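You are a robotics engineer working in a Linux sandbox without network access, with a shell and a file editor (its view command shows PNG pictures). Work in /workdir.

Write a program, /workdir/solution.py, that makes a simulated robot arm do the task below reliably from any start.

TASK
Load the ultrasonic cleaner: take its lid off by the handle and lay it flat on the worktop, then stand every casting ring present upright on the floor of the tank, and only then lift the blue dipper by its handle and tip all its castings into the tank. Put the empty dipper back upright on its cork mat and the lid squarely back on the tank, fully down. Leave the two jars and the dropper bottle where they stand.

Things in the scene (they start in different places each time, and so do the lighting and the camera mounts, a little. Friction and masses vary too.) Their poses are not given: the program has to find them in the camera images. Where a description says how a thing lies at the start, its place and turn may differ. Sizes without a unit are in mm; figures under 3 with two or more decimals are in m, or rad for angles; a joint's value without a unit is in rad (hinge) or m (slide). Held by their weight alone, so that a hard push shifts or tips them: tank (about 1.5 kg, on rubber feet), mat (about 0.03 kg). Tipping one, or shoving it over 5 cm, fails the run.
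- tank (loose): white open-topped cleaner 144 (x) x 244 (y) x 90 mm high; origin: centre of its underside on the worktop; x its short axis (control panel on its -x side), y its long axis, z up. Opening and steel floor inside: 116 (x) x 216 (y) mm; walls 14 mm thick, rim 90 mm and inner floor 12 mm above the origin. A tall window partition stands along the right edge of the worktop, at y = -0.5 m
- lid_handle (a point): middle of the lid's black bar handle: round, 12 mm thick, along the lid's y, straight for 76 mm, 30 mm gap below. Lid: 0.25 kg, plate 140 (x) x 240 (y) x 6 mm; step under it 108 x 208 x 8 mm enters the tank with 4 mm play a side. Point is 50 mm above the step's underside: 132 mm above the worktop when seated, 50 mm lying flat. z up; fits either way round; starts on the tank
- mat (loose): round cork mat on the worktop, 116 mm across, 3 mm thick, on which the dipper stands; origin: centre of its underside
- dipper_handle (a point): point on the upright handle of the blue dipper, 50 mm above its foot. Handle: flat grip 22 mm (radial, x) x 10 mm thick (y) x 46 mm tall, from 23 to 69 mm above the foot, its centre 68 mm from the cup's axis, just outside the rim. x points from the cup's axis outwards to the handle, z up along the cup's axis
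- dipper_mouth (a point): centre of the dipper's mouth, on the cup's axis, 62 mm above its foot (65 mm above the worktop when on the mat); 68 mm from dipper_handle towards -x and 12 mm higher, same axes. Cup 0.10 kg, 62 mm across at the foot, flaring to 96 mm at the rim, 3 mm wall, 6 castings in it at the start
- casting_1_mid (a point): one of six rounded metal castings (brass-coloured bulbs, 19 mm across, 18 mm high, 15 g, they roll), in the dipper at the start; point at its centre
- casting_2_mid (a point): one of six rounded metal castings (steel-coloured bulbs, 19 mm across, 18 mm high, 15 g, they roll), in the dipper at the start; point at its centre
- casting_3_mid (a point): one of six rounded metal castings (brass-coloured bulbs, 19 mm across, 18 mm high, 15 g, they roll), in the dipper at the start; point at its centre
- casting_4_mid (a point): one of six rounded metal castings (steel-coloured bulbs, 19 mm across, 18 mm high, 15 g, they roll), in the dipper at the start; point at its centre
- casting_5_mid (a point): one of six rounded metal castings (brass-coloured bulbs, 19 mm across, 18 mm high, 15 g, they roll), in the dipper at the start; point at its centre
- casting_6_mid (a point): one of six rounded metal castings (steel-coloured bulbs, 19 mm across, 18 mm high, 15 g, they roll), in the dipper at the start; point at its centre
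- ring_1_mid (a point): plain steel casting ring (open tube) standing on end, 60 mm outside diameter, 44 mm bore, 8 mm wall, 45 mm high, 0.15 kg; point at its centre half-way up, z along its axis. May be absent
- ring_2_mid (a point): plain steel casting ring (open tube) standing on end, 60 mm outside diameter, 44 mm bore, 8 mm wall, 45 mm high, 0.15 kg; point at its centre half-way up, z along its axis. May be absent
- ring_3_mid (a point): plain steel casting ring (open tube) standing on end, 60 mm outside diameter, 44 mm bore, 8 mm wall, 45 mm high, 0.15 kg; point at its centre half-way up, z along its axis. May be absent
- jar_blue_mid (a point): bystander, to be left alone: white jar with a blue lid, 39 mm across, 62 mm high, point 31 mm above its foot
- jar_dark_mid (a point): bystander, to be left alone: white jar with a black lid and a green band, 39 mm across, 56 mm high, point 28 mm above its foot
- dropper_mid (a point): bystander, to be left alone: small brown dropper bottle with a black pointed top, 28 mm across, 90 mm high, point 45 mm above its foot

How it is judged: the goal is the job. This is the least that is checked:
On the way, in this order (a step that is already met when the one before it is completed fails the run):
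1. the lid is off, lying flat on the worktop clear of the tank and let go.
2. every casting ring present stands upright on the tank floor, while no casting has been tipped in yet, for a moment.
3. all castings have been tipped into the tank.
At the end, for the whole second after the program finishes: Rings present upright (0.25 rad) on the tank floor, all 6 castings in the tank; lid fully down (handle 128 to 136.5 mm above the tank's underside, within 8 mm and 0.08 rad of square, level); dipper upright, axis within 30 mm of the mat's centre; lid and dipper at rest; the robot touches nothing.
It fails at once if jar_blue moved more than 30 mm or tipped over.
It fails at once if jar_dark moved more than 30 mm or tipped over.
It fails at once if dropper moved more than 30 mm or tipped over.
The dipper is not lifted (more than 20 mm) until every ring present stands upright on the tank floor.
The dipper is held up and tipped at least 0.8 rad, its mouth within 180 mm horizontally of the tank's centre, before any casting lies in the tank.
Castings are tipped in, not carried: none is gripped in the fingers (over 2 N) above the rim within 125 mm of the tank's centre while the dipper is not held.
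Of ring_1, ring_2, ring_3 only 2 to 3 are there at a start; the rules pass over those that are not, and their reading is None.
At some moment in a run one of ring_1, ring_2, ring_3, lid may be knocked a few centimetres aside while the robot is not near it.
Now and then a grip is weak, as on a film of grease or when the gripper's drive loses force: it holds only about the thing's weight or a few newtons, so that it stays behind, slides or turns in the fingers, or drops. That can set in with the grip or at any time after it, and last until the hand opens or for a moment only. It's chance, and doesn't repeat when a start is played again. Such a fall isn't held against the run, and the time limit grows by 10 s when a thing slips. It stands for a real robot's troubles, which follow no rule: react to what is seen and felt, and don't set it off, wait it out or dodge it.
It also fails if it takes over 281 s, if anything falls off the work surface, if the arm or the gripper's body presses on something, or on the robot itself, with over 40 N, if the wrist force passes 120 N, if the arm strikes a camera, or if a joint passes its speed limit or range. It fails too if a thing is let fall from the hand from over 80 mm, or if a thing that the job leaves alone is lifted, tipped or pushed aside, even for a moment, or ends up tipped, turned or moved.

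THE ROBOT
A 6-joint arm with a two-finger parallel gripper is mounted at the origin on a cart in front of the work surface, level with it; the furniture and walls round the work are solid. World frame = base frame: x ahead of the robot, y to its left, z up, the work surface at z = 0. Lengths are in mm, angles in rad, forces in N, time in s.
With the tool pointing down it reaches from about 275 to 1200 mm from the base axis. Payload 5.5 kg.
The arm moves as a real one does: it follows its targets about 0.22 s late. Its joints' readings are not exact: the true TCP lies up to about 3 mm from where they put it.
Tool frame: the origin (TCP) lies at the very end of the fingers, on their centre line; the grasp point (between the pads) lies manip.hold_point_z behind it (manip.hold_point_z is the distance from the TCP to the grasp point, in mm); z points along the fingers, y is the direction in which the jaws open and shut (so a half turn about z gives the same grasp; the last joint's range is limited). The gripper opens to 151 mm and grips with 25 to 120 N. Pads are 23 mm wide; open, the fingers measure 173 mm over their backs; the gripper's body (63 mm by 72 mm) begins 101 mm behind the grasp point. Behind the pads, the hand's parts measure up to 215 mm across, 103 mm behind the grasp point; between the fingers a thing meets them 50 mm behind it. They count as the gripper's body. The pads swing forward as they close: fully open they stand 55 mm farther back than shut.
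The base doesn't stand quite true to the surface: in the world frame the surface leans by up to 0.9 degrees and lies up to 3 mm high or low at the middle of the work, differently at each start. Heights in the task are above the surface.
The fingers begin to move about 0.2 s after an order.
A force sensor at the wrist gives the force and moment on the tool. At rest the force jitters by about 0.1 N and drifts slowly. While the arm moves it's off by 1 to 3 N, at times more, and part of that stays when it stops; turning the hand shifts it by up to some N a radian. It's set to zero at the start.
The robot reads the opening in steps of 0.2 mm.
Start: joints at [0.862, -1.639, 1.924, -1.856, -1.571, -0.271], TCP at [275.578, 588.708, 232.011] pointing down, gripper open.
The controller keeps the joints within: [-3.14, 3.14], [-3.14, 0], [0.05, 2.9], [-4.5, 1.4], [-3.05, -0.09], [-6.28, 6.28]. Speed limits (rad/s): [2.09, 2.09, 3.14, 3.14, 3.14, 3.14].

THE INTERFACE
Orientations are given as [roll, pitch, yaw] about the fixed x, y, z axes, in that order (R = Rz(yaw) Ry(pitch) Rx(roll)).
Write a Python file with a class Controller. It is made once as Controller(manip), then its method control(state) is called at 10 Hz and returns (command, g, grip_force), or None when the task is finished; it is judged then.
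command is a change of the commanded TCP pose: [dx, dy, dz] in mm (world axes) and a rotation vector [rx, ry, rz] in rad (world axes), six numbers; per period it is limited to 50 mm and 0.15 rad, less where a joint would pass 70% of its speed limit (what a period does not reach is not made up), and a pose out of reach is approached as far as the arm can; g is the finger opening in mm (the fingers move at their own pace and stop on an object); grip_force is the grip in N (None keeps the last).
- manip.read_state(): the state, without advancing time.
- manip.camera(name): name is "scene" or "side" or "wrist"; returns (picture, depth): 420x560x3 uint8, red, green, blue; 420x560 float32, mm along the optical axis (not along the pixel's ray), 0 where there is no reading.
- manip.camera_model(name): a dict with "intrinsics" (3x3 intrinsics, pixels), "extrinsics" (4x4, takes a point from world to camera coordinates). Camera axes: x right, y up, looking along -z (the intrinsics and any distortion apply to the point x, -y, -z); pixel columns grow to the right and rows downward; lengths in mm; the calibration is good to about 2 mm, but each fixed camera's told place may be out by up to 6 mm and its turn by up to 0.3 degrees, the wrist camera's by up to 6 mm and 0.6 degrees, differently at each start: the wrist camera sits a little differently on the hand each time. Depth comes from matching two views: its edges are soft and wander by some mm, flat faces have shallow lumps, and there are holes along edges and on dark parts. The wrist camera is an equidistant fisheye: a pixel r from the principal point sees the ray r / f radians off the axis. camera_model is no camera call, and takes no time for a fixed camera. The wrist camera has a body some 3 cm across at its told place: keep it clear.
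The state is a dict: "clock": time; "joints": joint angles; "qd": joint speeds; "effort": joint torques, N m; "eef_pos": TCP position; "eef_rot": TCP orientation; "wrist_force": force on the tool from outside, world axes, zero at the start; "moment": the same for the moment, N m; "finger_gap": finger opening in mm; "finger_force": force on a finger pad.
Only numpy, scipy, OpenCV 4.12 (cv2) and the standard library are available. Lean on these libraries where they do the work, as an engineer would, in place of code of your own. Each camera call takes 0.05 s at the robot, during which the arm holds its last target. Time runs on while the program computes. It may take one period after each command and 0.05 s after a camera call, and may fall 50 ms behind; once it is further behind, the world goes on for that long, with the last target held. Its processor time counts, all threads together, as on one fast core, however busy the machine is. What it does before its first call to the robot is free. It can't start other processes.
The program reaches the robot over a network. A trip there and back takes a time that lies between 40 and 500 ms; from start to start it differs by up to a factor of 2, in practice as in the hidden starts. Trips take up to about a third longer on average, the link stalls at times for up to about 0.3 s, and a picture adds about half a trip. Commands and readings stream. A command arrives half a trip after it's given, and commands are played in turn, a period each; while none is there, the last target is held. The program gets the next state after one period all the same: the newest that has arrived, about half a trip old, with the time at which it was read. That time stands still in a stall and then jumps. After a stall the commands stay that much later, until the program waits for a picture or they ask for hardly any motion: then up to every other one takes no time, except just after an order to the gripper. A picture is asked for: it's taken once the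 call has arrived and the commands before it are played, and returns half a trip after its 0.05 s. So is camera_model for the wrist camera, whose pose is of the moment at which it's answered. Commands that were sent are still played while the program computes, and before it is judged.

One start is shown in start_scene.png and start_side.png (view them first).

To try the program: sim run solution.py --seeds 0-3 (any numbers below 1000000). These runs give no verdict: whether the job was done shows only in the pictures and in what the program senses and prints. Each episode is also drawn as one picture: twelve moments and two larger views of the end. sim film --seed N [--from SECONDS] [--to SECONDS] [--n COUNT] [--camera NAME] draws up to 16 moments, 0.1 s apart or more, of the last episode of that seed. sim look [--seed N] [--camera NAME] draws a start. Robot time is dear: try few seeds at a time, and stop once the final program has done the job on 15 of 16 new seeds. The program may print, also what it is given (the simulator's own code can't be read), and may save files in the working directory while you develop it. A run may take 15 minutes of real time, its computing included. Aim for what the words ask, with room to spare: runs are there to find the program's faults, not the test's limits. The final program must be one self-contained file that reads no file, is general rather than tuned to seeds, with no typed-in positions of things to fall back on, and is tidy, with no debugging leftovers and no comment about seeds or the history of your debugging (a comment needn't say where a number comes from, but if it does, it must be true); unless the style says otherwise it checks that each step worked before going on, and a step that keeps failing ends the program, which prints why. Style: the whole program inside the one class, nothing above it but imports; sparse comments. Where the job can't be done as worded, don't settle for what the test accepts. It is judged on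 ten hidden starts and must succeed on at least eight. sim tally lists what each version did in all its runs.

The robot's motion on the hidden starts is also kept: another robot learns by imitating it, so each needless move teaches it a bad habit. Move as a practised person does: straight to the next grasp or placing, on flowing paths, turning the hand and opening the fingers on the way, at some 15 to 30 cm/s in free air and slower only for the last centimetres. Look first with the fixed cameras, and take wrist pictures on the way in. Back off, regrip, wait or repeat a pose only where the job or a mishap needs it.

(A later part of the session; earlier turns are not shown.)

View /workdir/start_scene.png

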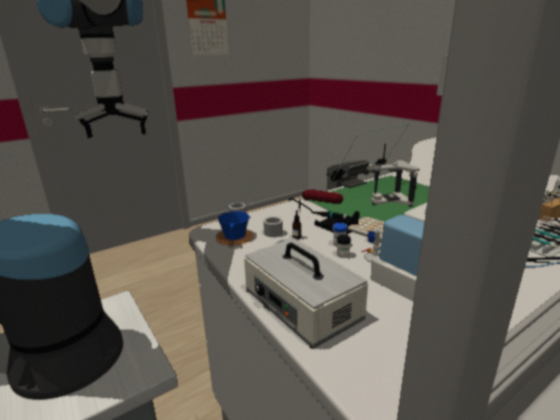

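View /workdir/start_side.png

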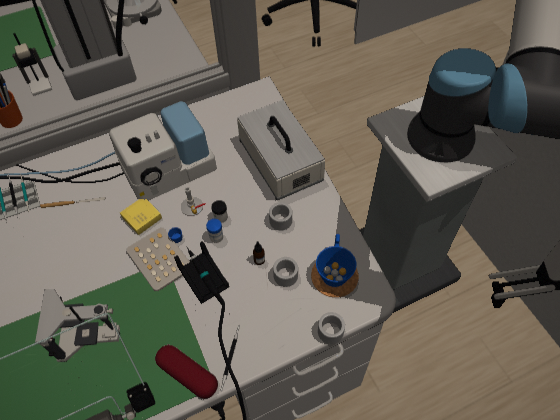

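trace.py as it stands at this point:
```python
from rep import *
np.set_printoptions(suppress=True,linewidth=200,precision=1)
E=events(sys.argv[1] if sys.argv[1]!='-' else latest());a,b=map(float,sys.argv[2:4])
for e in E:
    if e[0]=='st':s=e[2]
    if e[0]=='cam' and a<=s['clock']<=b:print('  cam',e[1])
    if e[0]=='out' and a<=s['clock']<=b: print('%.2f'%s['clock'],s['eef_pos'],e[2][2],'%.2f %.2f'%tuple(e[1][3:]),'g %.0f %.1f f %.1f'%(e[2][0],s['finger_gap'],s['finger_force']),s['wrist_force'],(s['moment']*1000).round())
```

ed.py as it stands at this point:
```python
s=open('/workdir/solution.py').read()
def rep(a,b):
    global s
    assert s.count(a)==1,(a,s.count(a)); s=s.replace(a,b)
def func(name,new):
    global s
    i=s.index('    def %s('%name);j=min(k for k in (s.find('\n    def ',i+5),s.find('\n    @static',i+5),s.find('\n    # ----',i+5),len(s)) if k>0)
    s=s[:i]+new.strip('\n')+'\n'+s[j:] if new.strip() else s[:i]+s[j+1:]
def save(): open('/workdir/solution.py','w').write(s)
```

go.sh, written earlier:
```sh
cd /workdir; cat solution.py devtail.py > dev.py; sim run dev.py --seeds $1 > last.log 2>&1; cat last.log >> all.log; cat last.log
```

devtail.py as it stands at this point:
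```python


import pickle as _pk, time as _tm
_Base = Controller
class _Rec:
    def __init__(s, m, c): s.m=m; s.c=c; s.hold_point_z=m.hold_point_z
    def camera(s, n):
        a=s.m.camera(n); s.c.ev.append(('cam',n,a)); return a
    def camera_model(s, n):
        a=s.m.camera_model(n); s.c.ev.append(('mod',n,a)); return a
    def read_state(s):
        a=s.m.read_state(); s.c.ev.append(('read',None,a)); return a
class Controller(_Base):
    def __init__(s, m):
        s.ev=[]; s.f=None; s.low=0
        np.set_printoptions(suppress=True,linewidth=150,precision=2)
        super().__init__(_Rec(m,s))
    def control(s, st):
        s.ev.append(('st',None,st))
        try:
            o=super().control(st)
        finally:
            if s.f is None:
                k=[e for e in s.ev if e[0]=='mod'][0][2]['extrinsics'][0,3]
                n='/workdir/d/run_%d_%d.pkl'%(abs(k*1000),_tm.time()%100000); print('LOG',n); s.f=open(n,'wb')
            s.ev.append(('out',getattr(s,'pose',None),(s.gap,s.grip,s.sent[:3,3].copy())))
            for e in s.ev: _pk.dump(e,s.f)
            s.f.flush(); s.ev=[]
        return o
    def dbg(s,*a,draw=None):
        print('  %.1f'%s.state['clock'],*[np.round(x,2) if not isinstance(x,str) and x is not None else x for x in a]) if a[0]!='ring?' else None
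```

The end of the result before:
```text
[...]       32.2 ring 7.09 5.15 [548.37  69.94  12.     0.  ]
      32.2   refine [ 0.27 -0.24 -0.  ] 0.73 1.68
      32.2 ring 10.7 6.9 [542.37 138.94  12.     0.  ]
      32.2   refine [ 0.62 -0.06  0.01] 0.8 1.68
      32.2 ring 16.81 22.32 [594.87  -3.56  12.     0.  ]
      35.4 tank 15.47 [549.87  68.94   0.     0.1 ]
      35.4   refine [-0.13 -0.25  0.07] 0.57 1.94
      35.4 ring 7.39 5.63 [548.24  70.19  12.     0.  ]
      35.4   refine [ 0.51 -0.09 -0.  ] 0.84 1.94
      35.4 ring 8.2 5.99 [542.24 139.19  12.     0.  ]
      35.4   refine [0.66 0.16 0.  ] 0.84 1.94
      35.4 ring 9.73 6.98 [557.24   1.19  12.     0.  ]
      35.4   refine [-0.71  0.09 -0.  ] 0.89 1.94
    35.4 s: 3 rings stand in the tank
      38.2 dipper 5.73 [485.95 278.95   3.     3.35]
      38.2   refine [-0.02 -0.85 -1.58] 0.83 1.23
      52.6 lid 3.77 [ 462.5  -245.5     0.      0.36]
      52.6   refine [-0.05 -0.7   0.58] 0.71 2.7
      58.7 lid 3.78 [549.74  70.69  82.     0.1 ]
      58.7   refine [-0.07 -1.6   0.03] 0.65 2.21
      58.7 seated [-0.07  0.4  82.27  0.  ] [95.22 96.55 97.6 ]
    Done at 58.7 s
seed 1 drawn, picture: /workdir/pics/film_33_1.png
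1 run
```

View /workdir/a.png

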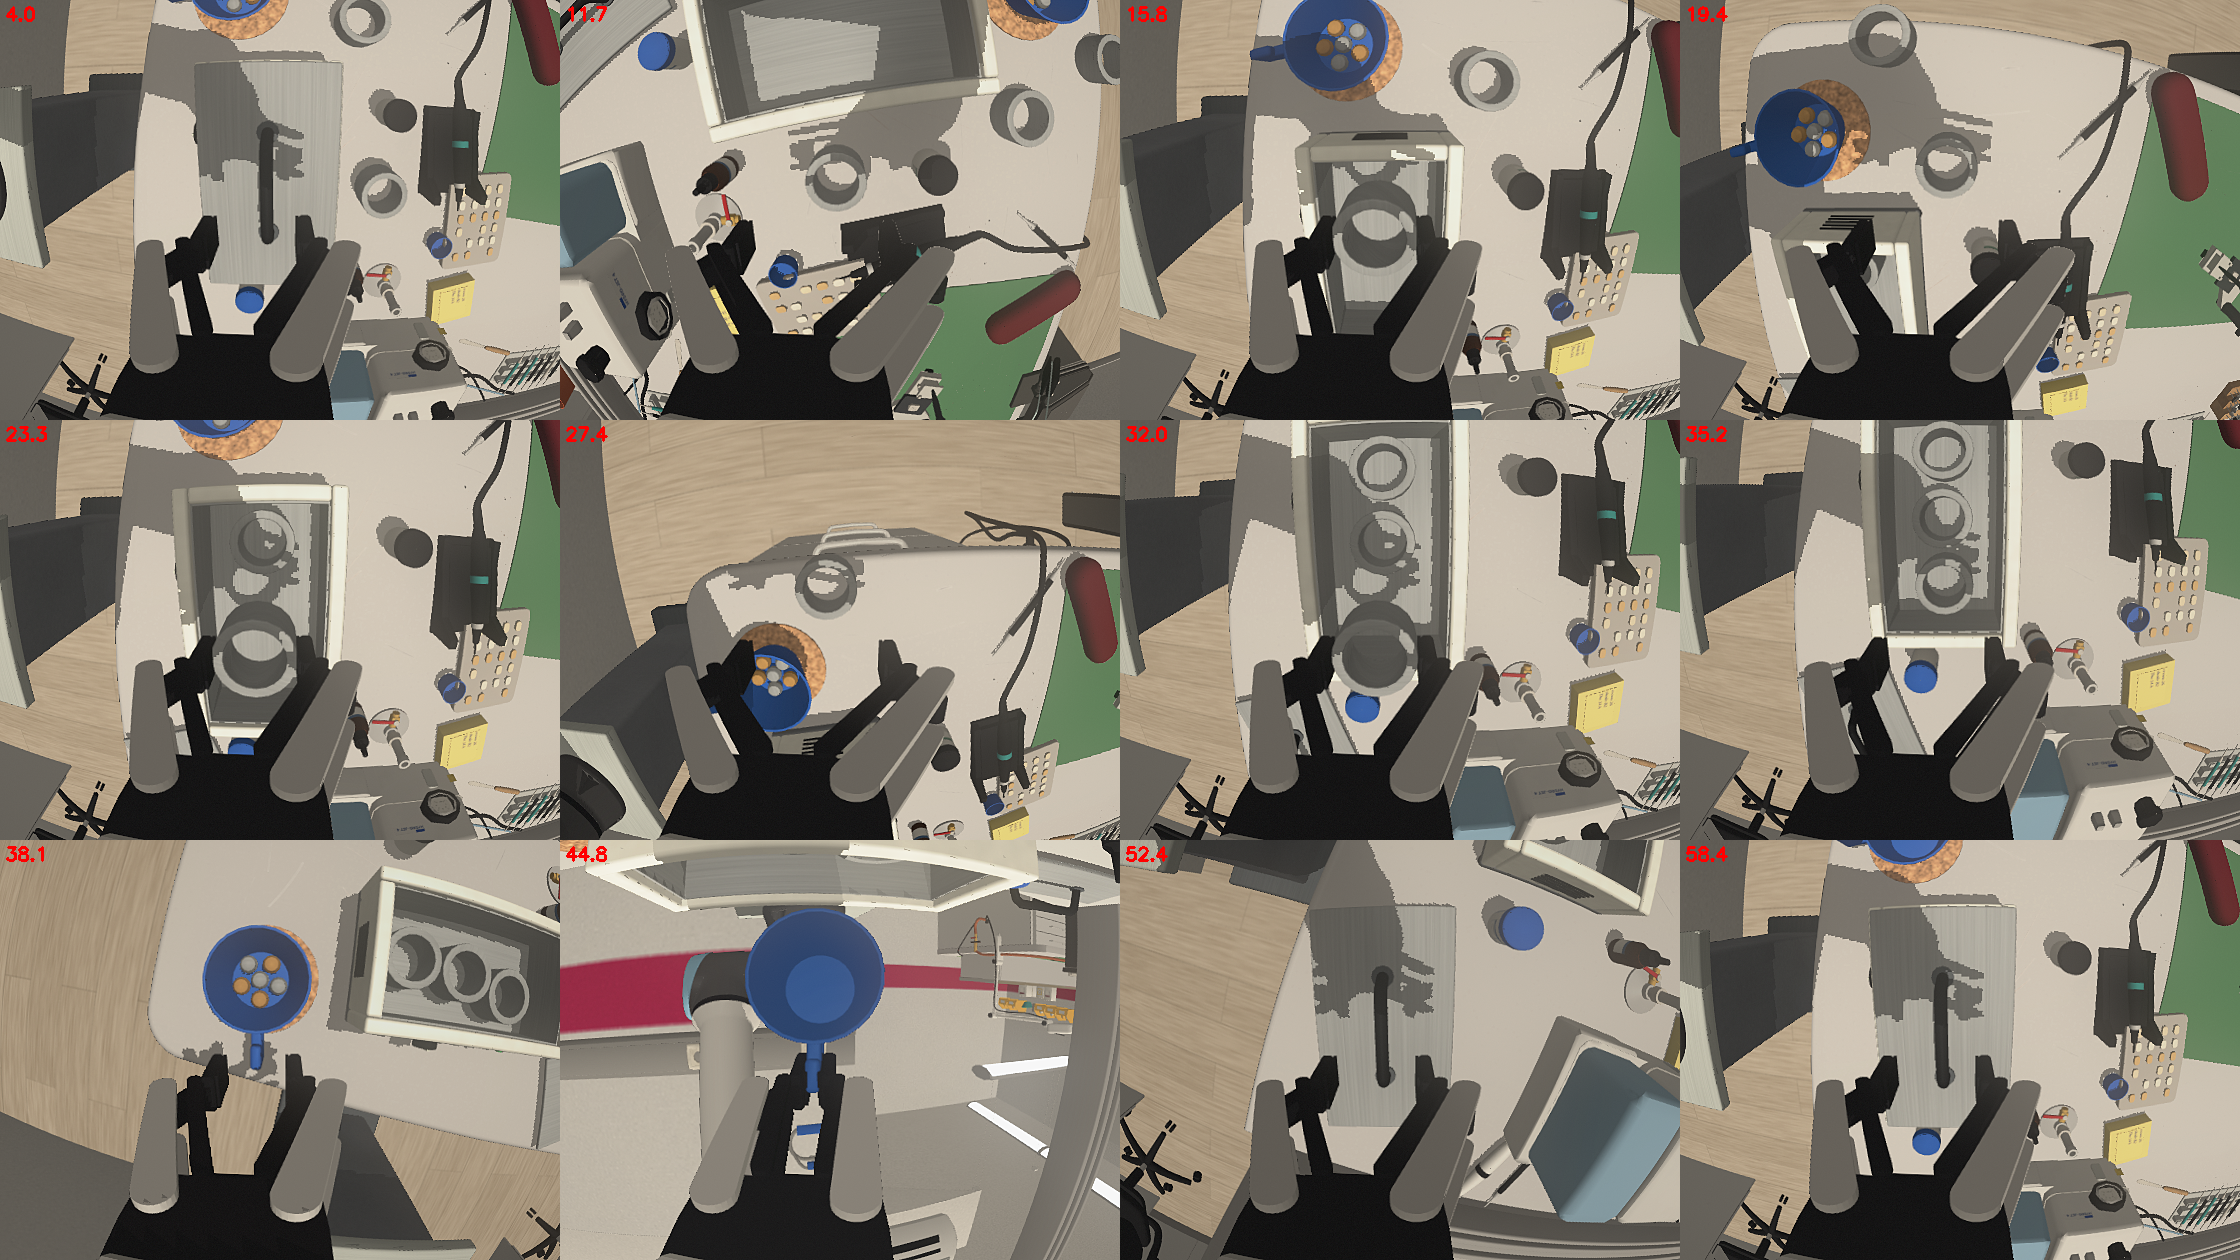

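```bash
cd /workdir; python3 trace.py - 38.5 50; sim film --seed 1 --from 42.6 --to 44.8 --n 12 --camera wrist; sim film --seed 1 --from 40 --to 56 --n 12 --camera side
```

```text
38.58 [425.5 261.5 116.1] [425.8 263.2 104.5] 0.20 0.20 g 42 42.0 f 0.0 [-0.2 -0.2 -0.1] [-116.  488.  -17.]
38.70 [425.5 261.6 115.7] [426.  264.6  90.4] 0.20 0.23 g 42 42.0 f 0.0 [-0.2 -0.1  0.5] [-116.  462.  -14.]
38.79 [425.8 262.  113.8] [426.  265.6  72.2] 0.20 0.29 g 42 42.0 f 0.0 [-0.  -0.3  1.3] [-108.  439.   -1.]
38.90 [426.3 262.8 107.5] [426.  266.   57.7] 0.19 0.34 g 42 42.0 f 0.0 [-0.3 -0.   0.2] [-109.  455.    5.]
38.92 [426.4 263.  106.1] [425.9 266.2  48.7] 0.19 0.37 g 42 42.0 f 0.0 [-0.3  0.1  0.8] [-105.  462.   -6.]
38.92 [426.4 263.  106.1] [425.8 266.2  44. ] 0.19 0.39 g 42 42.0 f 0.0 [-0.3  0.1  0.8] [-105.  462.   -6.]
39.19 [426.  265.2  77.6] [425.8 266.2  39.8] 0.19 0.40 g 42 42.0 f 0.0 [-0.6  0.3 -0.7] [-176.  919.    3.]
39.29 [426.  265.5  74.3] [425.7 266.2  37.3] 0.19 0.41 g 42 42.0 f 0.0 [-0.6  0.2  0.7] [-151.  788.   -1.]
39.38 [426.8 265.8  69.5] [425.7 266.2  37.3] 0.19 0.41 g 0 42.0 f 0.0 [-0.3  0.6  0.9] [-147.  767.   -2.]
39.50 [426.7 266.1  59.5] [425.7 266.2  37.3] 0.19 0.41 g 0 42.0 f 0.0 [-0.5  0.2 -0.3] [-195. 1002.   -2.]
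39.59 [426.4 266.1  52.3] [425.7 266.2  37.3] 0.19 0.41 g 0 42.0 f 0.0 [-0.4  0.3 -0.5] [-210. 1088.   13.]
39.70 [426.1 266.2  45.9] [425.7 266.2  37.3] 0.19 0.41 g 0 42.0 f 0.0 [-0.8  0.3 -0.4] [-222. 1147.    3.]
39.78 [425.9 266.2  42.2] [425.7 266.2  37.3] 0.19 0.41 g 0 42.0 f 0.0 [-0.8  0.1 -0.2] [-231. 1197.    2.]
39.85 [425.9 266.2  40.2] [425.7 266.2  37.3] 0.19 0.41 g 0 42.0 f 0.0 [-1.1 -0.1 -0.3] [-242. 1210.   -4.]
39.99 [425.7 266.2  38.1] [425.7 266.2  37.3] 0.19 0.41 g 0 30.3 f 0.0 [-0.5 -0.2 -0.2] [-227. 1214.   -5.]
40.09 [425.7 266.2  37.7] [425.7 266.2  37.3] 0.19 0.41 g 0 14.4 f 0.0 [-0.5 -0.2 -0.3] [-235. 1203.   -0.]
40.20 [426.1 266.3  37.8] [425.7 266.2  37.3] 0.19 0.41 g 0 6.7 f 80.2 [-3.  -0.5  6. ] [-184. 1169.   17.]
40.30 [426.1 266.3  37.8] [425.8 266.2  40. ] 0.19 0.40 g 0 6.7 f 80.3 [-3.  -0.6  6. ] [-180. 1142.   14.]
40.39 [426.1 266.3  37.8] [425.8 266.2  45.3] 0.19 0.39 g 0 6.7 f 80.3 [-3.3 -0.6  6.4] [-182. 1179.   13.]
40.49 [426.1 266.3  37.8] [426.  266.   55.4] 0.19 0.35 g 0 6.7 f 80.2 [-1.5 -0.1  4. ] [-65. 859.  32.]
40.60 [425.8 266.2  38.4] [426.2 264.5  71.1] 0.19 0.31 g 0 6.7 f 80.2 [-0.2  0.1 -1.5] [-231. 1335.   11.]
40.68 [425.4 266.1  40. ] [426.6 259.6  92. ] 0.20 0.25 g 0 6.7 f 80.2 [-0.9 -0.5 -3. ] [-316. 1689.    9.]
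40.80 [425.5 266.   45.9] [427.1 250.6 113.4] 0.20 0.19 g 0 6.7 f 80.2 [-1.   0.2 -2.8] [-299. 1656.    8.]
40.90 [426.1 265.5  55.3] [427.7 237.8 133.4] 0.20 0.13 g 0 6.7 f 80.2 [-1.5  1.  -2.6] [-235. 1578.   17.]
41.00 [427.1 263.3  69.3] [428.3 221.7 151.8] 0.20 0.08 g 0 6.7 f 80.2 [-0.3  1.1 -2.1] [-165. 1351.   32.]
41.10 [428.3 258.4  87. ] [429.  202.8 168.2] 0.21 0.04 g 0 6.7 f 80.3 [-0.4  1.3 -1.2] [ -52. 1045.   40.]
41.18 [429.1 251.7 103.3] [429.7 182.5 182.7] 0.21 0.00 g 0 6.7 f 80.3 [ 0.4  0.8 -2.7] [-10. 924.  42.]
41.29 [429.9 239.2 124.6] [430.5 161.  195.1] 0.22 -0.04 g 0 6.7 f 80.3 [ 1.2  0.8 -1. ] [ 17. 597.  30.]
41.40 [430.4 222.9 144.7] [431.2 138.4 204.9] 0.23 -0.09 g 0 6.7 f 80.3 [-0.9  0.6 -0.3] [ 21. 410.  11.]
41.46 [430.7 212.9 154.8] [431.9 114.9 211.4] 0.23 -0.14 g 0 6.7 f 80.3 [-0.3 -0.2  0.5] [ 35. 314.  14.]
41.59 [431.3 187.4 175.5] [432.5  90.7 214.3] 0.24 -0.18 g 0 6.7 f 80.3 [-0.6  0.1 -0.8] [ 45. 126.  -7.]
41.69 [431.8 166.5 188.4] [433.1  68.1 215.6] 0.24 -0.23 g 0 6.7 f 80.3 [-1.   1.4 -1.6] [ 73. -50.  -6.]
41.80 [432.4 142.6 199.6] [433.6  51.4 214.5] 0.25 -0.26 g 0 6.7 f 80.3 [-0.7  0.2 -0.9] [ 108. -229.   -7.]
41.89 [432.9 121.5 206.2] [433.8  41.4 210.6] 0.25 -0.28 g 0 6.7 f 80.3 [-0.4 -0.4 -1. ] [ 117. -406.   17.]
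41.98 [433.3 100.3 210.4] [433.8  38.3 203.2] 0.25 -0.29 g 0 6.7 f 80.3 [ 0.1 -0.  -1.3] [  70. -603.   25.]
42.10 [433.8  75.9 212.9] [434.4  38.5 195.7] 0.25 -0.30 g 0 6.7 f 80.3 [-0.7 -1.2 -0.7] [  17. -822.   56.]
42.18 [434.   61.8 212.6] [436.6  39.1 193.4] 0.25 -0.34 g 0 6.7 f 80.3 [ 0.3 -1.2 -1.1] [  -7. -934.   52.]
42.30 [434.   48.7 208.8] [440.4  40.1 195.8] 0.25 -0.41 g 0 6.7 f 80.3 [ 0.7 -1.3 -0.8] [  59. -982.   50.]
42.39 [434.1  43.4 203.9] [446.6  41.6 199.1] 0.25 -0.51 g 0 6.7 f 80.3 [-1.  -0.9 -1.7] [ 136. -964.   26.]
42.49 [434.7  40.9 199. ] [454.5  43.6 201.6] 0.25 -0.62 g 0 6.7 f 80.3 [-0.8 -1.1 -2.1] [  206. -1023.    14.]
42.60 [436.7  40.1 196.7] [460.9  45.3 202.8] 0.25 -0.70 g 0 6.7 f 80.3 [-1.5 -0.3 -1.4] [  263. -1128.     8.]
42.68 [439.5  40.4 197.2] [466.3  46.7 203.3] 0.25 -0.76 g 0 6.7 f 80.3 [-1.3 -0.3 -0.8] [  323. -1319.     6.]
42.79 [445.1  41.5 199.2] [472.1  48.1 203.5] 0.25 -0.83 g 0 6.7 f 80.3 [-0.3 -0.3 -1.7] [  414. -1730.    -4.]
42.90 [452.   43.1 201. ] [478.   49.6 204.6] 0.25 -0.89 g 0 6.7 f 80.3 [ 0.5  0.6 -1.8] [  534. -2150.    10.]
42.99 [457.8  44.5 202.1] [484.1  51.2 206.8] 0.25 -0.95 g 0 6.7 f 80.3 [ 0.3 -0.6 -1.9] [  584. -2424.    -6.]
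43.10 [464.3  46.2 202.9] [490.3  52.7 209.1] 0.25 -1.01 g 0 6.7 f 80.3 [-0.5  0.3 -2.1] [  669. -2630.   -11.]
43.20 [470.2  47.7 203.7] [496.6  54.4 211.3] 0.25 -1.08 g 0 6.7 f 80.3 [-0.2  0.4 -2. ] [  704. -2820.   -16.]
43.30 [476.2  49.2 204.9] [503.1  56.  213.4] 0.25 -1.14 g 0 6.7 f 80.3 [ 0.   0.9 -1.5] [  734. -2887.    -8.]
43.40 [482.3  50.8 206.7] [509.6  57.7 215. ] 0.25 -1.20 g 0 6.7 f 80.5 [-0.6 -1.  -1.8] [  724. -3091.    95.]
43.49 [487.9  52.2 208.6] [516.3  59.4 216.1] 0.25 -1.26 g 0 6.7 f 80.7 [-0.4  0.  -1.5] [  798. -3300.    36.]
43.58 [493.7  53.7 210.5] [523.   61.1 216.8] 0.25 -1.32 g 0 6.7 f 80.7 [-0.5  0.2 -0.8] [  842. -3216.   -28.]
43.69 [500.6  55.4 212.6] [529.7  62.8 217.3] 0.25 -1.38 g 0 6.5 f 81.9 [-0.4 -0.6 -0.8] [  826. -3193.   -11.]
43.79 [507.2  57.1 214.3] [534.3  64.  217.5] 0.25 -1.43 g 0 6.5 f 83.0 [ 0.6  0.2 -0.6] [  817. -3254.     2.]
43.90 [514.3  58.9 215.6] [535.9  64.4 217.5] 0.25 -1.44 g 0 6.5 f 83.6 [ 0.  -0.4 -1.1] [  861. -3373.    -8.]
44.00 [520.9  60.6 216.4] [535.9  64.4 217.5] 0.25 -1.44 g 0 6.5 f 83.7 [ 0.1 -0.  -0.9] [  886. -3488.    13.]
44.10 [526.9  62.1 216.8] [535.9  64.4 217.5] 0.25 -1.44 g 0 6.5 f 83.8 [ 0.6 -0.2 -1.4] [  921. -3571.    -3.]
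44.20 [531.2  63.2 216.9] [535.9  64.4 217.5] 0.25 -1.44 g 0 6.5 f 83.8 [ 0.8  0.1 -1.7] [  913. -3624.     1.]
44.30 [533.7  63.8 217. ] [535.9  64.4 217.5] 0.25 -1.44 g 0 6.5 f 83.8 [ 0.3  0.4 -1.5] [  928. -3583.     5.]
44.39 [534.9  64.1 217.1] [535.9  64.4 217.5] 0.25 -1.44 g 0 6.5 f 83.8 [ 0.1  0.1 -1.2] [  912. -3563.   -17.]
44.49 [535.5  64.3 217.3] [535.9  64.4 217.5] 0.25 -1.44 g 0 6.5 f 83.8 [ 0.1  0.2 -1.1] [  904. -3523.   -22.]
44.58 [535.7  64.3 217.4] [535.9  64.4 217.5] 0.25 -1.44 g 0 6.5 f 83.8 [ 0.2 -0.1 -1.2] [  902. -3511.     3.]
44.69 [535.8  64.3 217.4] [535.9  64.4 217.5] 0.25 -1.44 g 0 6.5 f 83.8 [ 0.1  0.  -1.3] [  906. -3519.    -2.]
  cam wrist
44.80 [535.9  64.4 217.4] [534.4  64.  217.5] 0.25 -1.43 g 0 6.5 f 83.8 [ 0.2  0.  -1.1] [  912. -3504.    -2.]
45.08 [535.9  64.4 217.5] [531.5  63.2 217.4] 0.25 -1.40 g 0 6.5 f 83.8 [ 0.1  0.  -1.2] [  886. -3517.    -4.]
45.17 [535.8  64.3 217.4] [525.8  61.8 217. ] 0.25 -1.35 g 0 6.5 f 83.8 [ 0.3  0.1 -1.3] [  905. -3554.     6.]
45.28 [534.7  64.  217.2] [517.   59.5 216.2] 0.25 -1.27 g 0 6.5 f 83.7 [ 0.6  0.7 -1.3] [  918. -3571.   -12.]
45.38 [532.5  63.5 217. ] [505.4  56.6 214. ] 0.25 -1.16 g 0 6.5 f 83.7 [ 0.7  0.2 -1.4] [  918. -3605.   -17.]
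45.48 [528.3  62.5 216.6] [493.7  53.6 210.3] 0.25 -1.05 g 0 6.5 f 83.7 [ 0.9  0.3 -1. ] [  929. -3627.    -8.]
45.58 [520.7  60.6 215.9] [482.3  50.7 206.1] 0.25 -0.93 g 0 6.5 f 83.7 [ 1.4 -0.6 -1.5] [  913. -3571.    -6.]
45.67 [512.9  58.6 214.8] [471.4  48.  203.5] 0.25 -0.82 g 0 6.5 f 83.7 [ 0.7 -0.3 -1.5] [  875. -3412.    -7.]
45.77 [501.3  55.7 212.3] [461.2  45.4 202.8] 0.25 -0.70 g 0 6.5 f 83.7 [ 0.7  0.  -0.8] [  824. -3218.    -0.]
45.87 [491.1  53.1 209.5] [451.9  43.  201. ] 0.25 -0.58 g 0 6.5 f 83.7 [ 0.7 -0.5 -1. ] [  770. -3064.    -8.]
45.98 [478.9  50.  206.5] [443.9  41.  197.8] 0.25 -0.47 g 0 6.5 f 83.6 [ 1.2 -1.  -0.9] [  711. -2830.    -7.]
46.08 [469.   47.4 204.6] [438.6  39.6 194.6] 0.25 -0.38 g 0 6.5 f 83.6 [ 1.   0.9 -0.8] [  644. -2562.    -6.]
46.18 [459.5  45.  202.8] [435.4  38.8 193.2] 0.25 -0.32 g 0 6.5 f 83.6 [ 0.2  0.3 -0.9] [  549. -2215.     6.]
46.18 [459.5  45.  202.8] [433.8  38.4 196.7] 0.25 -0.29 g 0 6.5 f 83.6 [ 0.2  0.3 -0.9] [  549. -2215.     6.]
46.38 [444.2  41.2 198.1] [433.7  39.8 202.9] 0.25 -0.29 g 0 6.5 f 83.6 [-2.1  0.4 -0.4] [  331. -1367.    -9.]
46.48 [440.3  40.2 196.1] [433.5  47.9 205.9] 0.25 -0.27 g 0 6.5 f 83.6 [-0.9  0.3  0.2] [  324. -1344.     6.]
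46.57 [437.3  39.4 195.3] [433.2  62.6 206.6] 0.24 -0.24 g 0 6.5 f 83.6 [-1.3 -0.1 -0.9] [  273. -1177.    -7.]
46.68 [435.   39.2 197.3] [432.6  83.6 205.2] 0.24 -0.20 g 0 6.5 f 83.6 [-1.  -0.5 -1.2] [  180. -1005.    32.]
46.77 [434.3  41.1 200.5] [431.9 108.4 202.6] 0.23 -0.16 g 0 6.5 f 83.6 [-0.4 -1.6 -0.8] [  119. -1004.    34.]
46.87 [433.9  46.5 203.1] [431.2 132.8 197.7] 0.23 -0.11 g 0 6.5 f 83.6 [ 0.1 -0.6 -0.5] [  63. -985.   44.]
46.98 [433.7  58.9 204.7] [430.5 156.7 190.2] 0.22 -0.07 g 0 6.5 f 83.6 [-0.8 -0.8  0.3] [  28. -921.   29.]
47.08 [433.3  76.  204.4] [429.8 179.9 180.6] 0.21 -0.02 g 0 6.5 f 83.6 [ 0.3  0.1 -0.5] [  60. -802.   17.]
47.17 [433.   95.1 202.7] [429.1 202.2 168.9] 0.21 0.02 g 0 6.5 f 83.6 [ 0.1 -0.6 -1.3] [ 103. -655.    6.]
47.28 [432.5 121.7 198. ] [428.3 223.3 155.2] 0.20 0.06 g 0 6.5 f 83.6 [-0.6  0.4  0.5] [ 124. -441.   -5.]
47.37 [432.1 141.1 192.8] [427.7 241.3 138.5] 0.20 0.11 g 0 6.5 f 83.6 [ 0.2 -0.3  0.7] [  80. -332.    6.]
47.48 [431.5 166.2 183.8] [427.1 254.8 119. ] 0.20 0.17 g 0 6.5 f 83.6 [ 0.2 -0.3  0.2] [  59. -165.    4.]
47.57 [431.  186.8 174.2] [426.6 263.   97.4] 0.19 0.24 g 0 6.5 f 83.6 [ 0.7 -0.3 -0.6] [ 62. -42.  -3.]
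47.67 [430.5 209.9 160.4] [426.2 266.   76.1] 0.19 0.30 g 0 6.5 f 83.6 [-0.4  0.  -0. ] [ 75. 122.  10.]
47.78 [430.1 230.1 143.5] [426.  266.2  60.3] 0.19 0.34 g 0 6.5 f 83.6 [-0.7  2.   0.3] [ 79. 310.  11.]
47.88 [429.7 245.  125.1] [425.9 266.2  50.3] 0.19 0.37 g 0 6.5 f 83.6 [-0.7  0.8 -0.1] [ 95. 506.  28.]
47.98 [429.5 254.8 106.5] [425.8 266.2  45.1] 0.19 0.39 g 0 6.5 f 83.6 [ 0.1  0.8 -0.6] [ 15. 701.  37.]
48.08 [428.9 261.1  86.5] [425.8 266.2  40.4] 0.19 0.40 g 0 6.5 f 83.6 [ 0.2 -0.9 -1. ] [-66. 961.  38.]
48.17 [427.9 264.1  69.8] [425.7 266.2  37.6] 0.19 0.41 g 0 6.5 f 83.6 [-0.3  0.5 -2.3] [-173. 1189.   16.]
48.27 [427.  265.4  57.7] [425.7 266.2  37.6] 0.19 0.41 g 0 6.5 f 83.6 [-1.2 -0.2 -1.7] [-230. 1324.   19.]
48.38 [426.4 265.9  49.1] [425.7 266.2  37.6] 0.19 0.41 g 42 6.5 f 83.6 [-1.   0.5 -1.7] [-244. 1364.    2.]
48.48 [426.  266.   43.5] [425.7 266.2  37.6] 0.19 0.41 g 42 6.5 f 83.6 [-1.  -0.2 -1.3] [-271. 1419.   -4.]
48.58 [425.8 266.1  40.4] [425.7 266.2  37.6] 0.19 0.41 g 42 6.5 f 83.6 [-0.4 -0.4 -1.2] [-281. 1406.  -10.]
48.67 [425.6 266.1  38.7] [425.7 266.2  37.6] 0.19 0.41 g 42 6.5 f 83.6 [-0.7 -0.3 -1.4] [-284. 1437.    3.]
48.77 [425.6 266.1  38. ] [425.8 266.2  40.6] 0.19 0.40 g 42 14.2 f 0.0 [-0.4 -0.  -0. ] [-232. 1211.   -4.]
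48.88 [425.7 266.2  37.8] [425.9 266.2  49.4] 0.19 0.37 g 42 31.5 f 0.0 [-0.4 -0.   0.2] [-231. 1201.  -16.]
48.98 [425.7 266.2  37.7] [426.1 266.2  64.1] 0.19 0.33 g 42 41.9 f 0.0 [-0.5 -0.1  0. ] [-242. 1207.    5.]
49.08 [425.6 266.1  38.2] [426.3 266.2  84.4] 0.19 0.27 g 42 42.0 f 0.0 [-0.6 -0.2 -0. ] [-242. 1254.   -3.]
49.18 [425.5 266.1  41.1] [426.8 264.6 102.4] 0.20 0.21 g 42 42.0 f 0.0 [-0.9 -0.5 -1.2] [-252. 1297.   -3.]
49.28 [425.9 266.2  47.8] [427.7 258.7 114.7] 0.22 0.17 g 42 42.0 f 0.0 [-1.1 -0.2 -1. ] [-237. 1272.   -3.]
49.38 [426.6 266.3  58.3] [429.1 248.8 122.3] 0.25 0.15 g 42 42.0 f 0.0 [-1.1 -0.2 -1.7] [-210. 1126.   14.]
49.48 [427.7 266.2  73.8] [431.  234.2 125.5] 0.30 0.13 g 42 42.0 f 0.0 [-0.5  0.2 -0.7] [-128.  885.    6.]
49.58 [428.6 264.5  90.1] [433.7 214.  125.1] 0.37 0.13 g 42 42.0 f 0.0 [-0.5  1.1  0.8] [-13. 665.  18.]
49.67 [429.3 259.9 104. ] [436.5 192.1 124.6] 0.44 0.12 g 42 42.0 f 0.0 [-0.4 -0.2 -0.2] [  7. 529.  31.]
49.78 [430.2 250.7 114.8] [439.4 170.3 124. ] 0.52 0.11 g 42 42.0 f 0.0 [0.1 0.7 0.6] [ 46. 424.  23.]
49.88 [431.6 238.8 120.2] [442.2 148.5 123.4] 0.59 0.11 g 42 42.0 f 0.0 [-0.2  1.1  0.8] [ 62. 374.   4.]
49.98 [433.8 220.5 123. ] [445.  126.6 122.8] 0.66 0.10 g 42 42.0 f 0.0 [-0.6  0.2  0.7] [-35. 356.   8.]
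picture: /workdir/pics/part_2_1.png
picture: /workdir/pics/part_3_1.png
```

View /workdir/pics/part_2_1.png

View /workdir/pics/part_3_1.png

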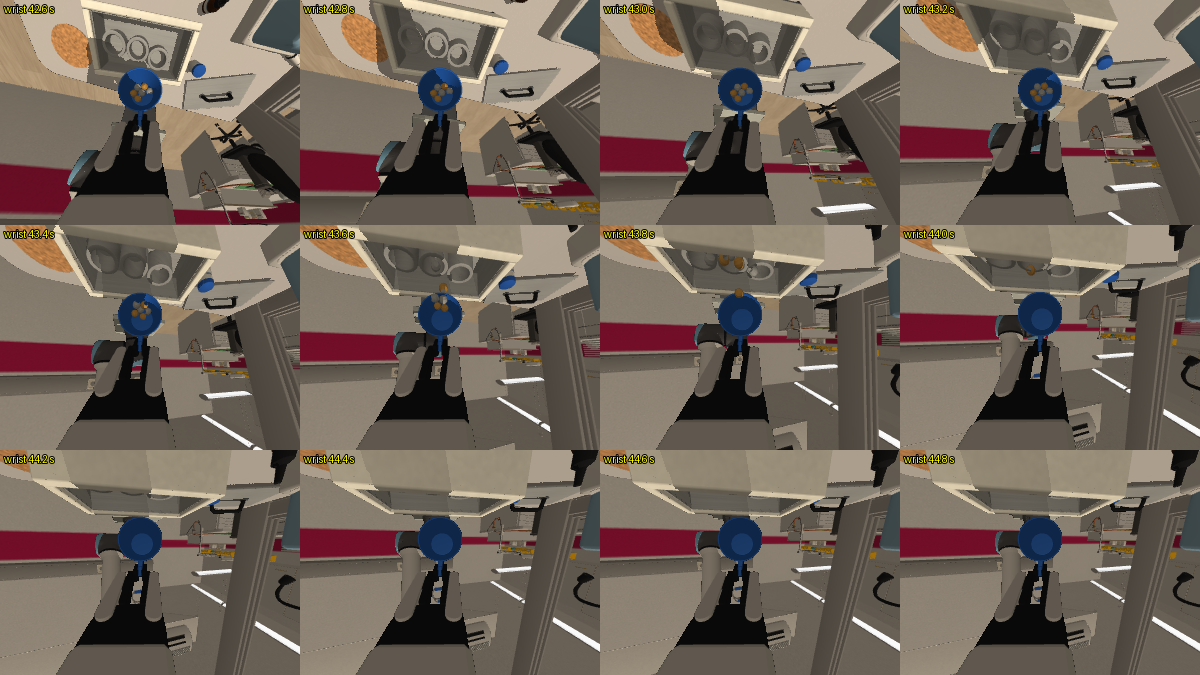

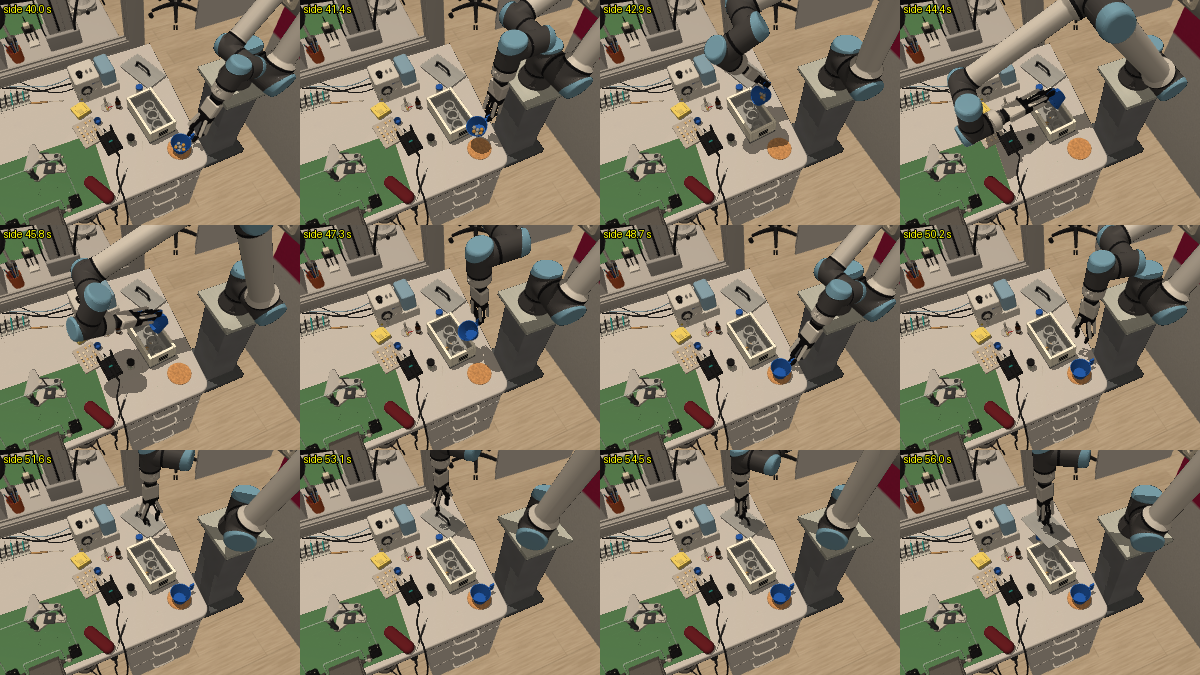

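```bash
cd /workdir; python3 - <<'E'
from ed import *
rep("3.0, 1.85","3.0, 1.75")
rep("z += rise * np.interp(tips, [1.4, self.POUR_TIP], [0, 1])","z += np.interp(tips, [0.7, 1.3, 1.5, self.POUR_TIP], [18, 0, 0, rise])")
rep("keys = [start, leave, (leave + arrive) / 2 + [bulge, 0, lift[1], 0, 0], arrive, goal]","keys = [start, leave, self.unlean((leave + arrive) / 2 + [bulge, 0, lift[1], 0, 0]), arrive, goal]")
rep("self.unlean(self.dipper_grasp(self.dipper, lean) + [0, 0, 80, 0, 0]), gap=42)","self.unlean(self.dipper_grasp(self.dipper, lean) + [0, 0, 80, 0, -0.3]), gap=42)")
save()
s=open('devtail.py').read()
s=s.replace("        try:\n","""        if s.gap==0 and getattr(s,'_g',0)>12 and (st['finger_force']<0.6*s.grip): print('  %.1f WEAK gap %.1f f %.1f'%(st['clock'],st['finger_gap'],st['finger_force']),st['eef_pos'],st['wrist_force']) if s.low<6 else 0; s.low+=1
        s._g=getattr(s,'_g',0)+1 if s.gap==0 else 0
        if s.gap>0: s.low=0
        try:
""",1).replace("if a[0]!='ring?' else None","if a[0] not in ('ring?','  refine') else None")
open('devtail.py','w').write(s)
E
export OMP_NUM_THREADS=1 OPENBLAS_NUM_THREADS=1; python3 dry.py | paste - - | cut -c1-200 | awk '$7<0 || /Stop/'; time sh go.sh 2-7
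```

```text
Done at 46.0 s	4 elbow -10 arm 131 q5 -1.83 -1.54 q6 2.2 qd 0.52 zmax 217 cpu [0.02 0.06 0.7 ] lean 0.41 pour [429.4  -60.86 217.15  -0.05  -1.34] [ 457.5 -287.5]
Done at 58.5 s	15 elbow -2 arm 117 q5 -2.4 -1.33 q6 2.8 qd 0.45 zmax 274 cpu [0.04 0.06 0.87] lean 0.33 pour [ 417.86 -114.25  218.56    0.85   -1.42] [1067.5 -122.5]
Done at 53.5 s	17 elbow -22 arm 131 q5 -2.33 -1.53 q6 2.4 qd 0.51 zmax 272 cpu [0.1  0.15 0.93] lean 0.41 pour [ 493.7  -218.16  217.15    0.55   -1.34] [1052.5 -157.5]
Done at 49.5 s	26 elbow -7 arm 72 q5 -1.84 -1.54 q6 2.4 qd 0.51 zmax 226 cpu [0.03 0.06 0.82] lean 0.17 pour [394.21  62.8  221.43   0.25  -1.58] [ 442.5 -212.5]
seed 2: ran (13.13 s, 0.88 s of it while the program computed)
  peaks (forces smoothed over 0.04 s; joint_speed as a share of its limit): {'wrist_N': 9.67, 'joint_speed': 0.28}
  printed:
      0.0 tank 7.7 [ 520.88 -170.66    0.     -0.13]
      0.0 dipper 5.82 [535.02 310.26   3.     3.35]
    LOG /workdir/d/run_407920_21127.pkl
      5.2 lid 4.32 [ 514.88 -178.66   82.     -0.11]
      7.7 WEAK gap 3.1 f 0.0 [ 513.29 -182.17  134.16] [ 1.39 -0.87  0.77]
      7.8 WEAK gap 0.0 f 0.0 [ 514.47 -182.36  149.96] [-1.05  0.47 -0.96]
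      7.9 WEAK gap -0.0 f 0.0 [ 518.15 -182.4   167.61] [-1.24 -0.67  0.52]
      11.6 lid 11.66 [1165.5  -125.5     0.      1.02]
    Stopped at 11.4 s: the lid is not to be seen
seed 3: ran (80.86 s, 2.53 s of it while the program computed)
  peaks (forces smoothed over 0.04 s; joint_speed as a share of its limit): {'wrist_N': 37.5, 'joint_speed': 0.43}
  printed:
      0.0 tank 6.83 [466.17 -78.59   0.    -0.02]
      0.0 dipper 8.93 [455.43 210.75   3.     3.14]
    LOG /workdir/d/run_404908_21127.pkl
      4.8 lid 3.98 [464.17 -78.59  82.    -0.02]
      13.6 ring 5.61 5.27 [671.8  168.58   0.     0.  ]
      13.6 ring 14.3 16.94 [734.8   84.58   0.     0.  ]
      18.3 tank 7.33 [463.55 -79.57   0.    -0.03]
      18.3 ring 15.5 15.18 [428.59   1.34  12.     0.  ]
      22.4 ring 6.67 4.87 [577.3  263.58   0.     0.  ]
      26.9 tank 13.27 [463.59 -81.66   0.    -0.04]
      26.9 ring 8.56 5.85 [466.14 -10.72  12.     0.  ]
      31.9 ring 6.4 5.0 [598.3  379.58   0.     0.  ]
      37.2 tank 14.82 [463.14 -82.72   0.    -0.05]
      37.2 ring 5.04 5.04 [463.99 -79.78  12.     0.  ]
      37.2 ring 10.79 6.65 [465.49 -10.78  12.     0.  ]
      40.6 tank 16.04 [463.99 -78.78   0.    -0.03]
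      40.6 ring 7.66 5.48 [463.64 -78.72  12.     0.  ]
      40.6 ring 7.77 5.01 [466.64  -9.72  12.     0.  ]
      40.6 ring 9.68 6.95 [ 460.64 -147.72   12.      0.  ]
    40.6 s: 3 rings stand in the tank
      43.7 dipper 4.67 [453.93 213.75   3.     3.22]
      58.2 lid 4.3 [ 434.5 -279.5    0.    -1.7]
      64.9 lid 7.0 [467.14 -77.22  82.    -3.16]
      64.9 seated [ 1.61 -0.55 81.44 -3.14] [ 98.31 101.93 104.45]
      69.8 lid 6.73 [465.14 -77.22  82.    -3.14]
      69.8 seated [-0.58 -0.11 81.25 -3.13] [ 98.57 102.22 104.37]
      74.4 lid 6.8 [465.14 -77.22  82.    -3.14]
      74.4 seated [-0.69  0.31 81.25 -3.14] [ 98.43 102.04 104.33]
      79.3 lid 6.87 [465.14 -77.22  82.    -3.14]
      79.3 seated [-0.72  0.12 81.34 -3.14] [ 98.37 102.08 104.34]
    Stopped at 79.0 s: the lid does not go down on the tank
seed 4: stopped at 27.65 s: the force at the wrist passed 120 N (27.65 s, 1.18 s of it while the program computed)
  peaks (forces smoothed over 0.04 s; joint_speed as a share of its limit): {'wrist_N': 120.1, 'joint_speed': 0.28}
  printed:
      0.0 tank 7.47 [455.43 -61.26   0.    -0.09]
      0.0 dipper 9.59 [475.41 270.17   3.     3.14]
    LOG /workdir/d/run_410856_21128.pkl
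      4.7 lid 4.13 [457.43 -55.26  82.    -0.13]
      13.1 ring 5.59 4.69 [504.42 158.95   0.     0.  ]
      17.0 tank 9.28 [457.79 -56.13   0.    -0.11]
      17.0 ring 15.56 15.12 [429.61  27.42  12.     0.  ]
      21.3 ring 5.51 5.09 [654.42 294.95   0.     0.  ]
      26.0 tank 12.08 [458.11 -59.08   0.    -0.1 ]
      26.0 ring 11.38 8.56 [465.6   12.16  12.     0.  ]
seed 5: ran (64.49 s, 2.33 s of it while the program computed)
  peaks (forces smoothed over 0.04 s; joint_speed as a share of its limit): {'wrist_N': 56.06, 'joint_speed': 0.43}
  printed:
      0.0 tank 8.41 [435.71 -72.08   0.     0.02]
      0.0 dipper 9.56 [472.64 278.36   3.     3.77]
    LOG /workdir/d/run_404046_21127.pkl
      4.8 lid 4.05 [441.71 -62.08  82.    -0.06]
      13.2 ring 5.69 4.29 [556.67 140.64   0.     0.  ]
      13.2 ring 7.68 4.94 [643.67 191.64   0.     0.  ]
      17.0 tank 10.71 [440.83 -61.74   0.    -0.06]
      21.0 ring 5.98 4.49 [642.67 193.14   0.     0.  ]
      25.1 tank 12.56 [439.65 -63.23   0.    -0.07]
      25.1 ring 9.02 4.84 [448.06   5.19  12.     0.  ]
      29.9 ring 5.93 4.83 [552.67 382.14   0.     0.  ]
      35.1 tank 14.81 [439.56 -67.81   0.    -0.07]
      35.1 ring 7.4 4.75 [438.6  -62.01  12.     0.  ]
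      35.1 ring 10.96 7.26 [449.1    3.99  12.     0.  ]
      35.1 ring 16.75 22.06 [ 479.1  -132.51   12.      0.  ]
      38.3 tank 15.9 [442.1  -62.51   0.    -0.06]
      38.3 ring 7.3 5.46 [438.89 -62.26  12.     0.  ]
      38.3 ring 8.62 5.07 [449.39   5.24  12.     0.  ]
      38.3 ring 9.5 7.14 [ 435.89 -131.26   12.      0.  ]
    38.3 s: 3 rings stand in the tank
      41.1 dipper 5.47 [477.14 285.86   3.     3.83]
      56.5 lid 2.38 [ 498.5  -345.5     0.     -1.63]
      62.9 lid 4.12 [441.89 -61.76  82.    -0.06]
      62.9 seated [ 0.32  0.64 82.07  0.  ] [94.93 96.48 97.51]
    Done at 62.9 s
seed 6: ran (63.73 s, 2.18 s of it while the program computed)
  peaks (forces smoothed over 0.04 s; joint_speed as a share of its limit): {'wrist_N': 15.21, 'joint_speed': 0.42}
  printed:
      0.0 tank 9.67 [422.91 -82.08   0.     0.08]
      0.0 dipper 7.73 [529.3  299.08   3.     3.98]
    LOG /workdir/d/run_402930_21162.pkl
      4.8 lid 4.05 [428.91 -86.08  82.    -0.02]
      13.0 ring 4.76 5.04 [578.1 111.5   0.    0. ]
      13.0 ring 10.28 4.83 [498.6 176.    0.    0. ]
      17.9 tank 7.42 [426.42 -88.61   0.    -0.04]
      17.9 ring 16.71 16.35 [392.98  -8.71  12.     0.  ]
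      21.9 ring 4.94 4.86 [500.1 175.5   0.    0. ]
      25.9 tank 12.22 [426.98 -88.71   0.    -0.05]
      25.9 ring 7.9 5.37 [429.42  -9.19  12.     0.  ]
      30.5 ring 5.89 4.79 [668.6 265.5   0.    0. ]
      35.4 tank 13.91 [428.42 -90.69   0.    -0.04]
      35.4 ring 7.4 5.7 [428.54 -78.89  12.     0.  ]
      35.4 ring 8.9 5.18 [430.04  -9.89  12.     0.  ]
      38.8 tank 15.48 [428.54 -88.39   0.    -0.04]
      38.8 ring 7.07 5.13 [ 426.46 -146.71   12.      0.  ]
      38.8 ring 7.26 5.59 [427.96 -79.21  12.     0.  ]
      38.8 ring 8.05 5.29 [429.46 -10.21  12.     0.  ]
    38.8 s: 3 rings stand in the tank
      41.7 dipper 5.27 [529.3  296.08   3.     3.92]
      56.8 lid 3.7 [ 485.5  -317.5     0.     -1.61]
      59.3 WEAK gap 9.4 f 23.7 [ 486.56 -316.41   99.24] [-0.48 -0.94 -2.63]
      59.4 WEAK gap 1.7 f 0.0 [ 485.93 -312.93  115.03] [0.23 0.03 0.81]
      59.5 WEAK gap 0.0 f 0.0 [ 484.35 -305.93  128.69] [-0.24 -1.46  0.1 ]
      62.2 lid 10.69 [341.46 -80.21  82.    -0.11]
    Stopped at 62.0 s: the lid is not to be seen
seed 7: ran (63.53 s, 2.03 s of it while the program computed)
  peaks (forces smoothed over 0.04 s; joint_speed as a share of its limit): {'wrist_N': 12.76, 'joint_speed': 0.45}
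  printed:
      0.0 tank 6.92 [423.53  11.99   0.    -0.06]
      0.0 dipper 5.62 [520.13 229.41   3.     3.35]
    LOG /workdir/d/run_406126_21176.pkl
      4.6 lid 4.05 [421.53   3.99  82.    -0.08]
      12.7 ring 6.15 4.42 [583.83 122.2    0.     0.  ]
      16.9 tank 10.64 [422.94   6.04   0.    -0.05]
      21.0 ring 6.47 4.25 [636.33 261.2    0.     0.  ]
      25.5 tank 12.45 [422.63   3.16   0.    -0.06]
      25.5 ring 8.49 5.3 [427.02  75.25  12.     0.  ]
      30.0 ring 5.02 4.9 [575.83 379.7    0.     0.  ]
      34.9 tank 14.59 [422.52  -0.25   0.    -0.07]
      34.9 ring 9.2 6.23 [428.62  74.38  12.     0.  ]
      34.9 ring 9.85 7.73 [397.12 -11.12  12.     0.  ]
      38.1 tank 16.13 [422.62   4.88   0.    -0.08]
      38.1 ring 8.37 5.63 [428.98  74.18  12.     0.  ]
      38.1 ring 12.03 9.6 [397.48 -11.32  12.     0.  ]
      38.1 ring 14.16 9.21 [418.48 -69.82  12.     0.  ]
    38.1 s: 1 rings stand in the tank
      40.9 dipper 4.57 [520.13 226.41   3.     3.33]
      56.1 lid 3.99 [ 432.5  -279.5     0.     -0.08]
      62.0 lid 3.88 [422.98   5.68  82.    -0.07]
      62.0 seated [ 0.17  1.03 82.71  0.  ] [95.21 96.66 97.64]
    Done at 62.0 s
seed 2 drawn, picture: /workdir/pics/film_39_2.png
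seed 3 drawn, picture: /workdir/pics/film_39_3.png
seed 4 drawn, picture: /workdir/pics/film_39_4.png
seed 5 drawn, picture: /workdir/pics/film_39_5.png
seed 6 drawn, picture: /workdir/pics/film_39_6.png
seed 7 drawn, picture: /workdir/pics/film_39_7.png
6 run

real	3m31.847s
user	0m0.038s
sys	0m0.022s
```

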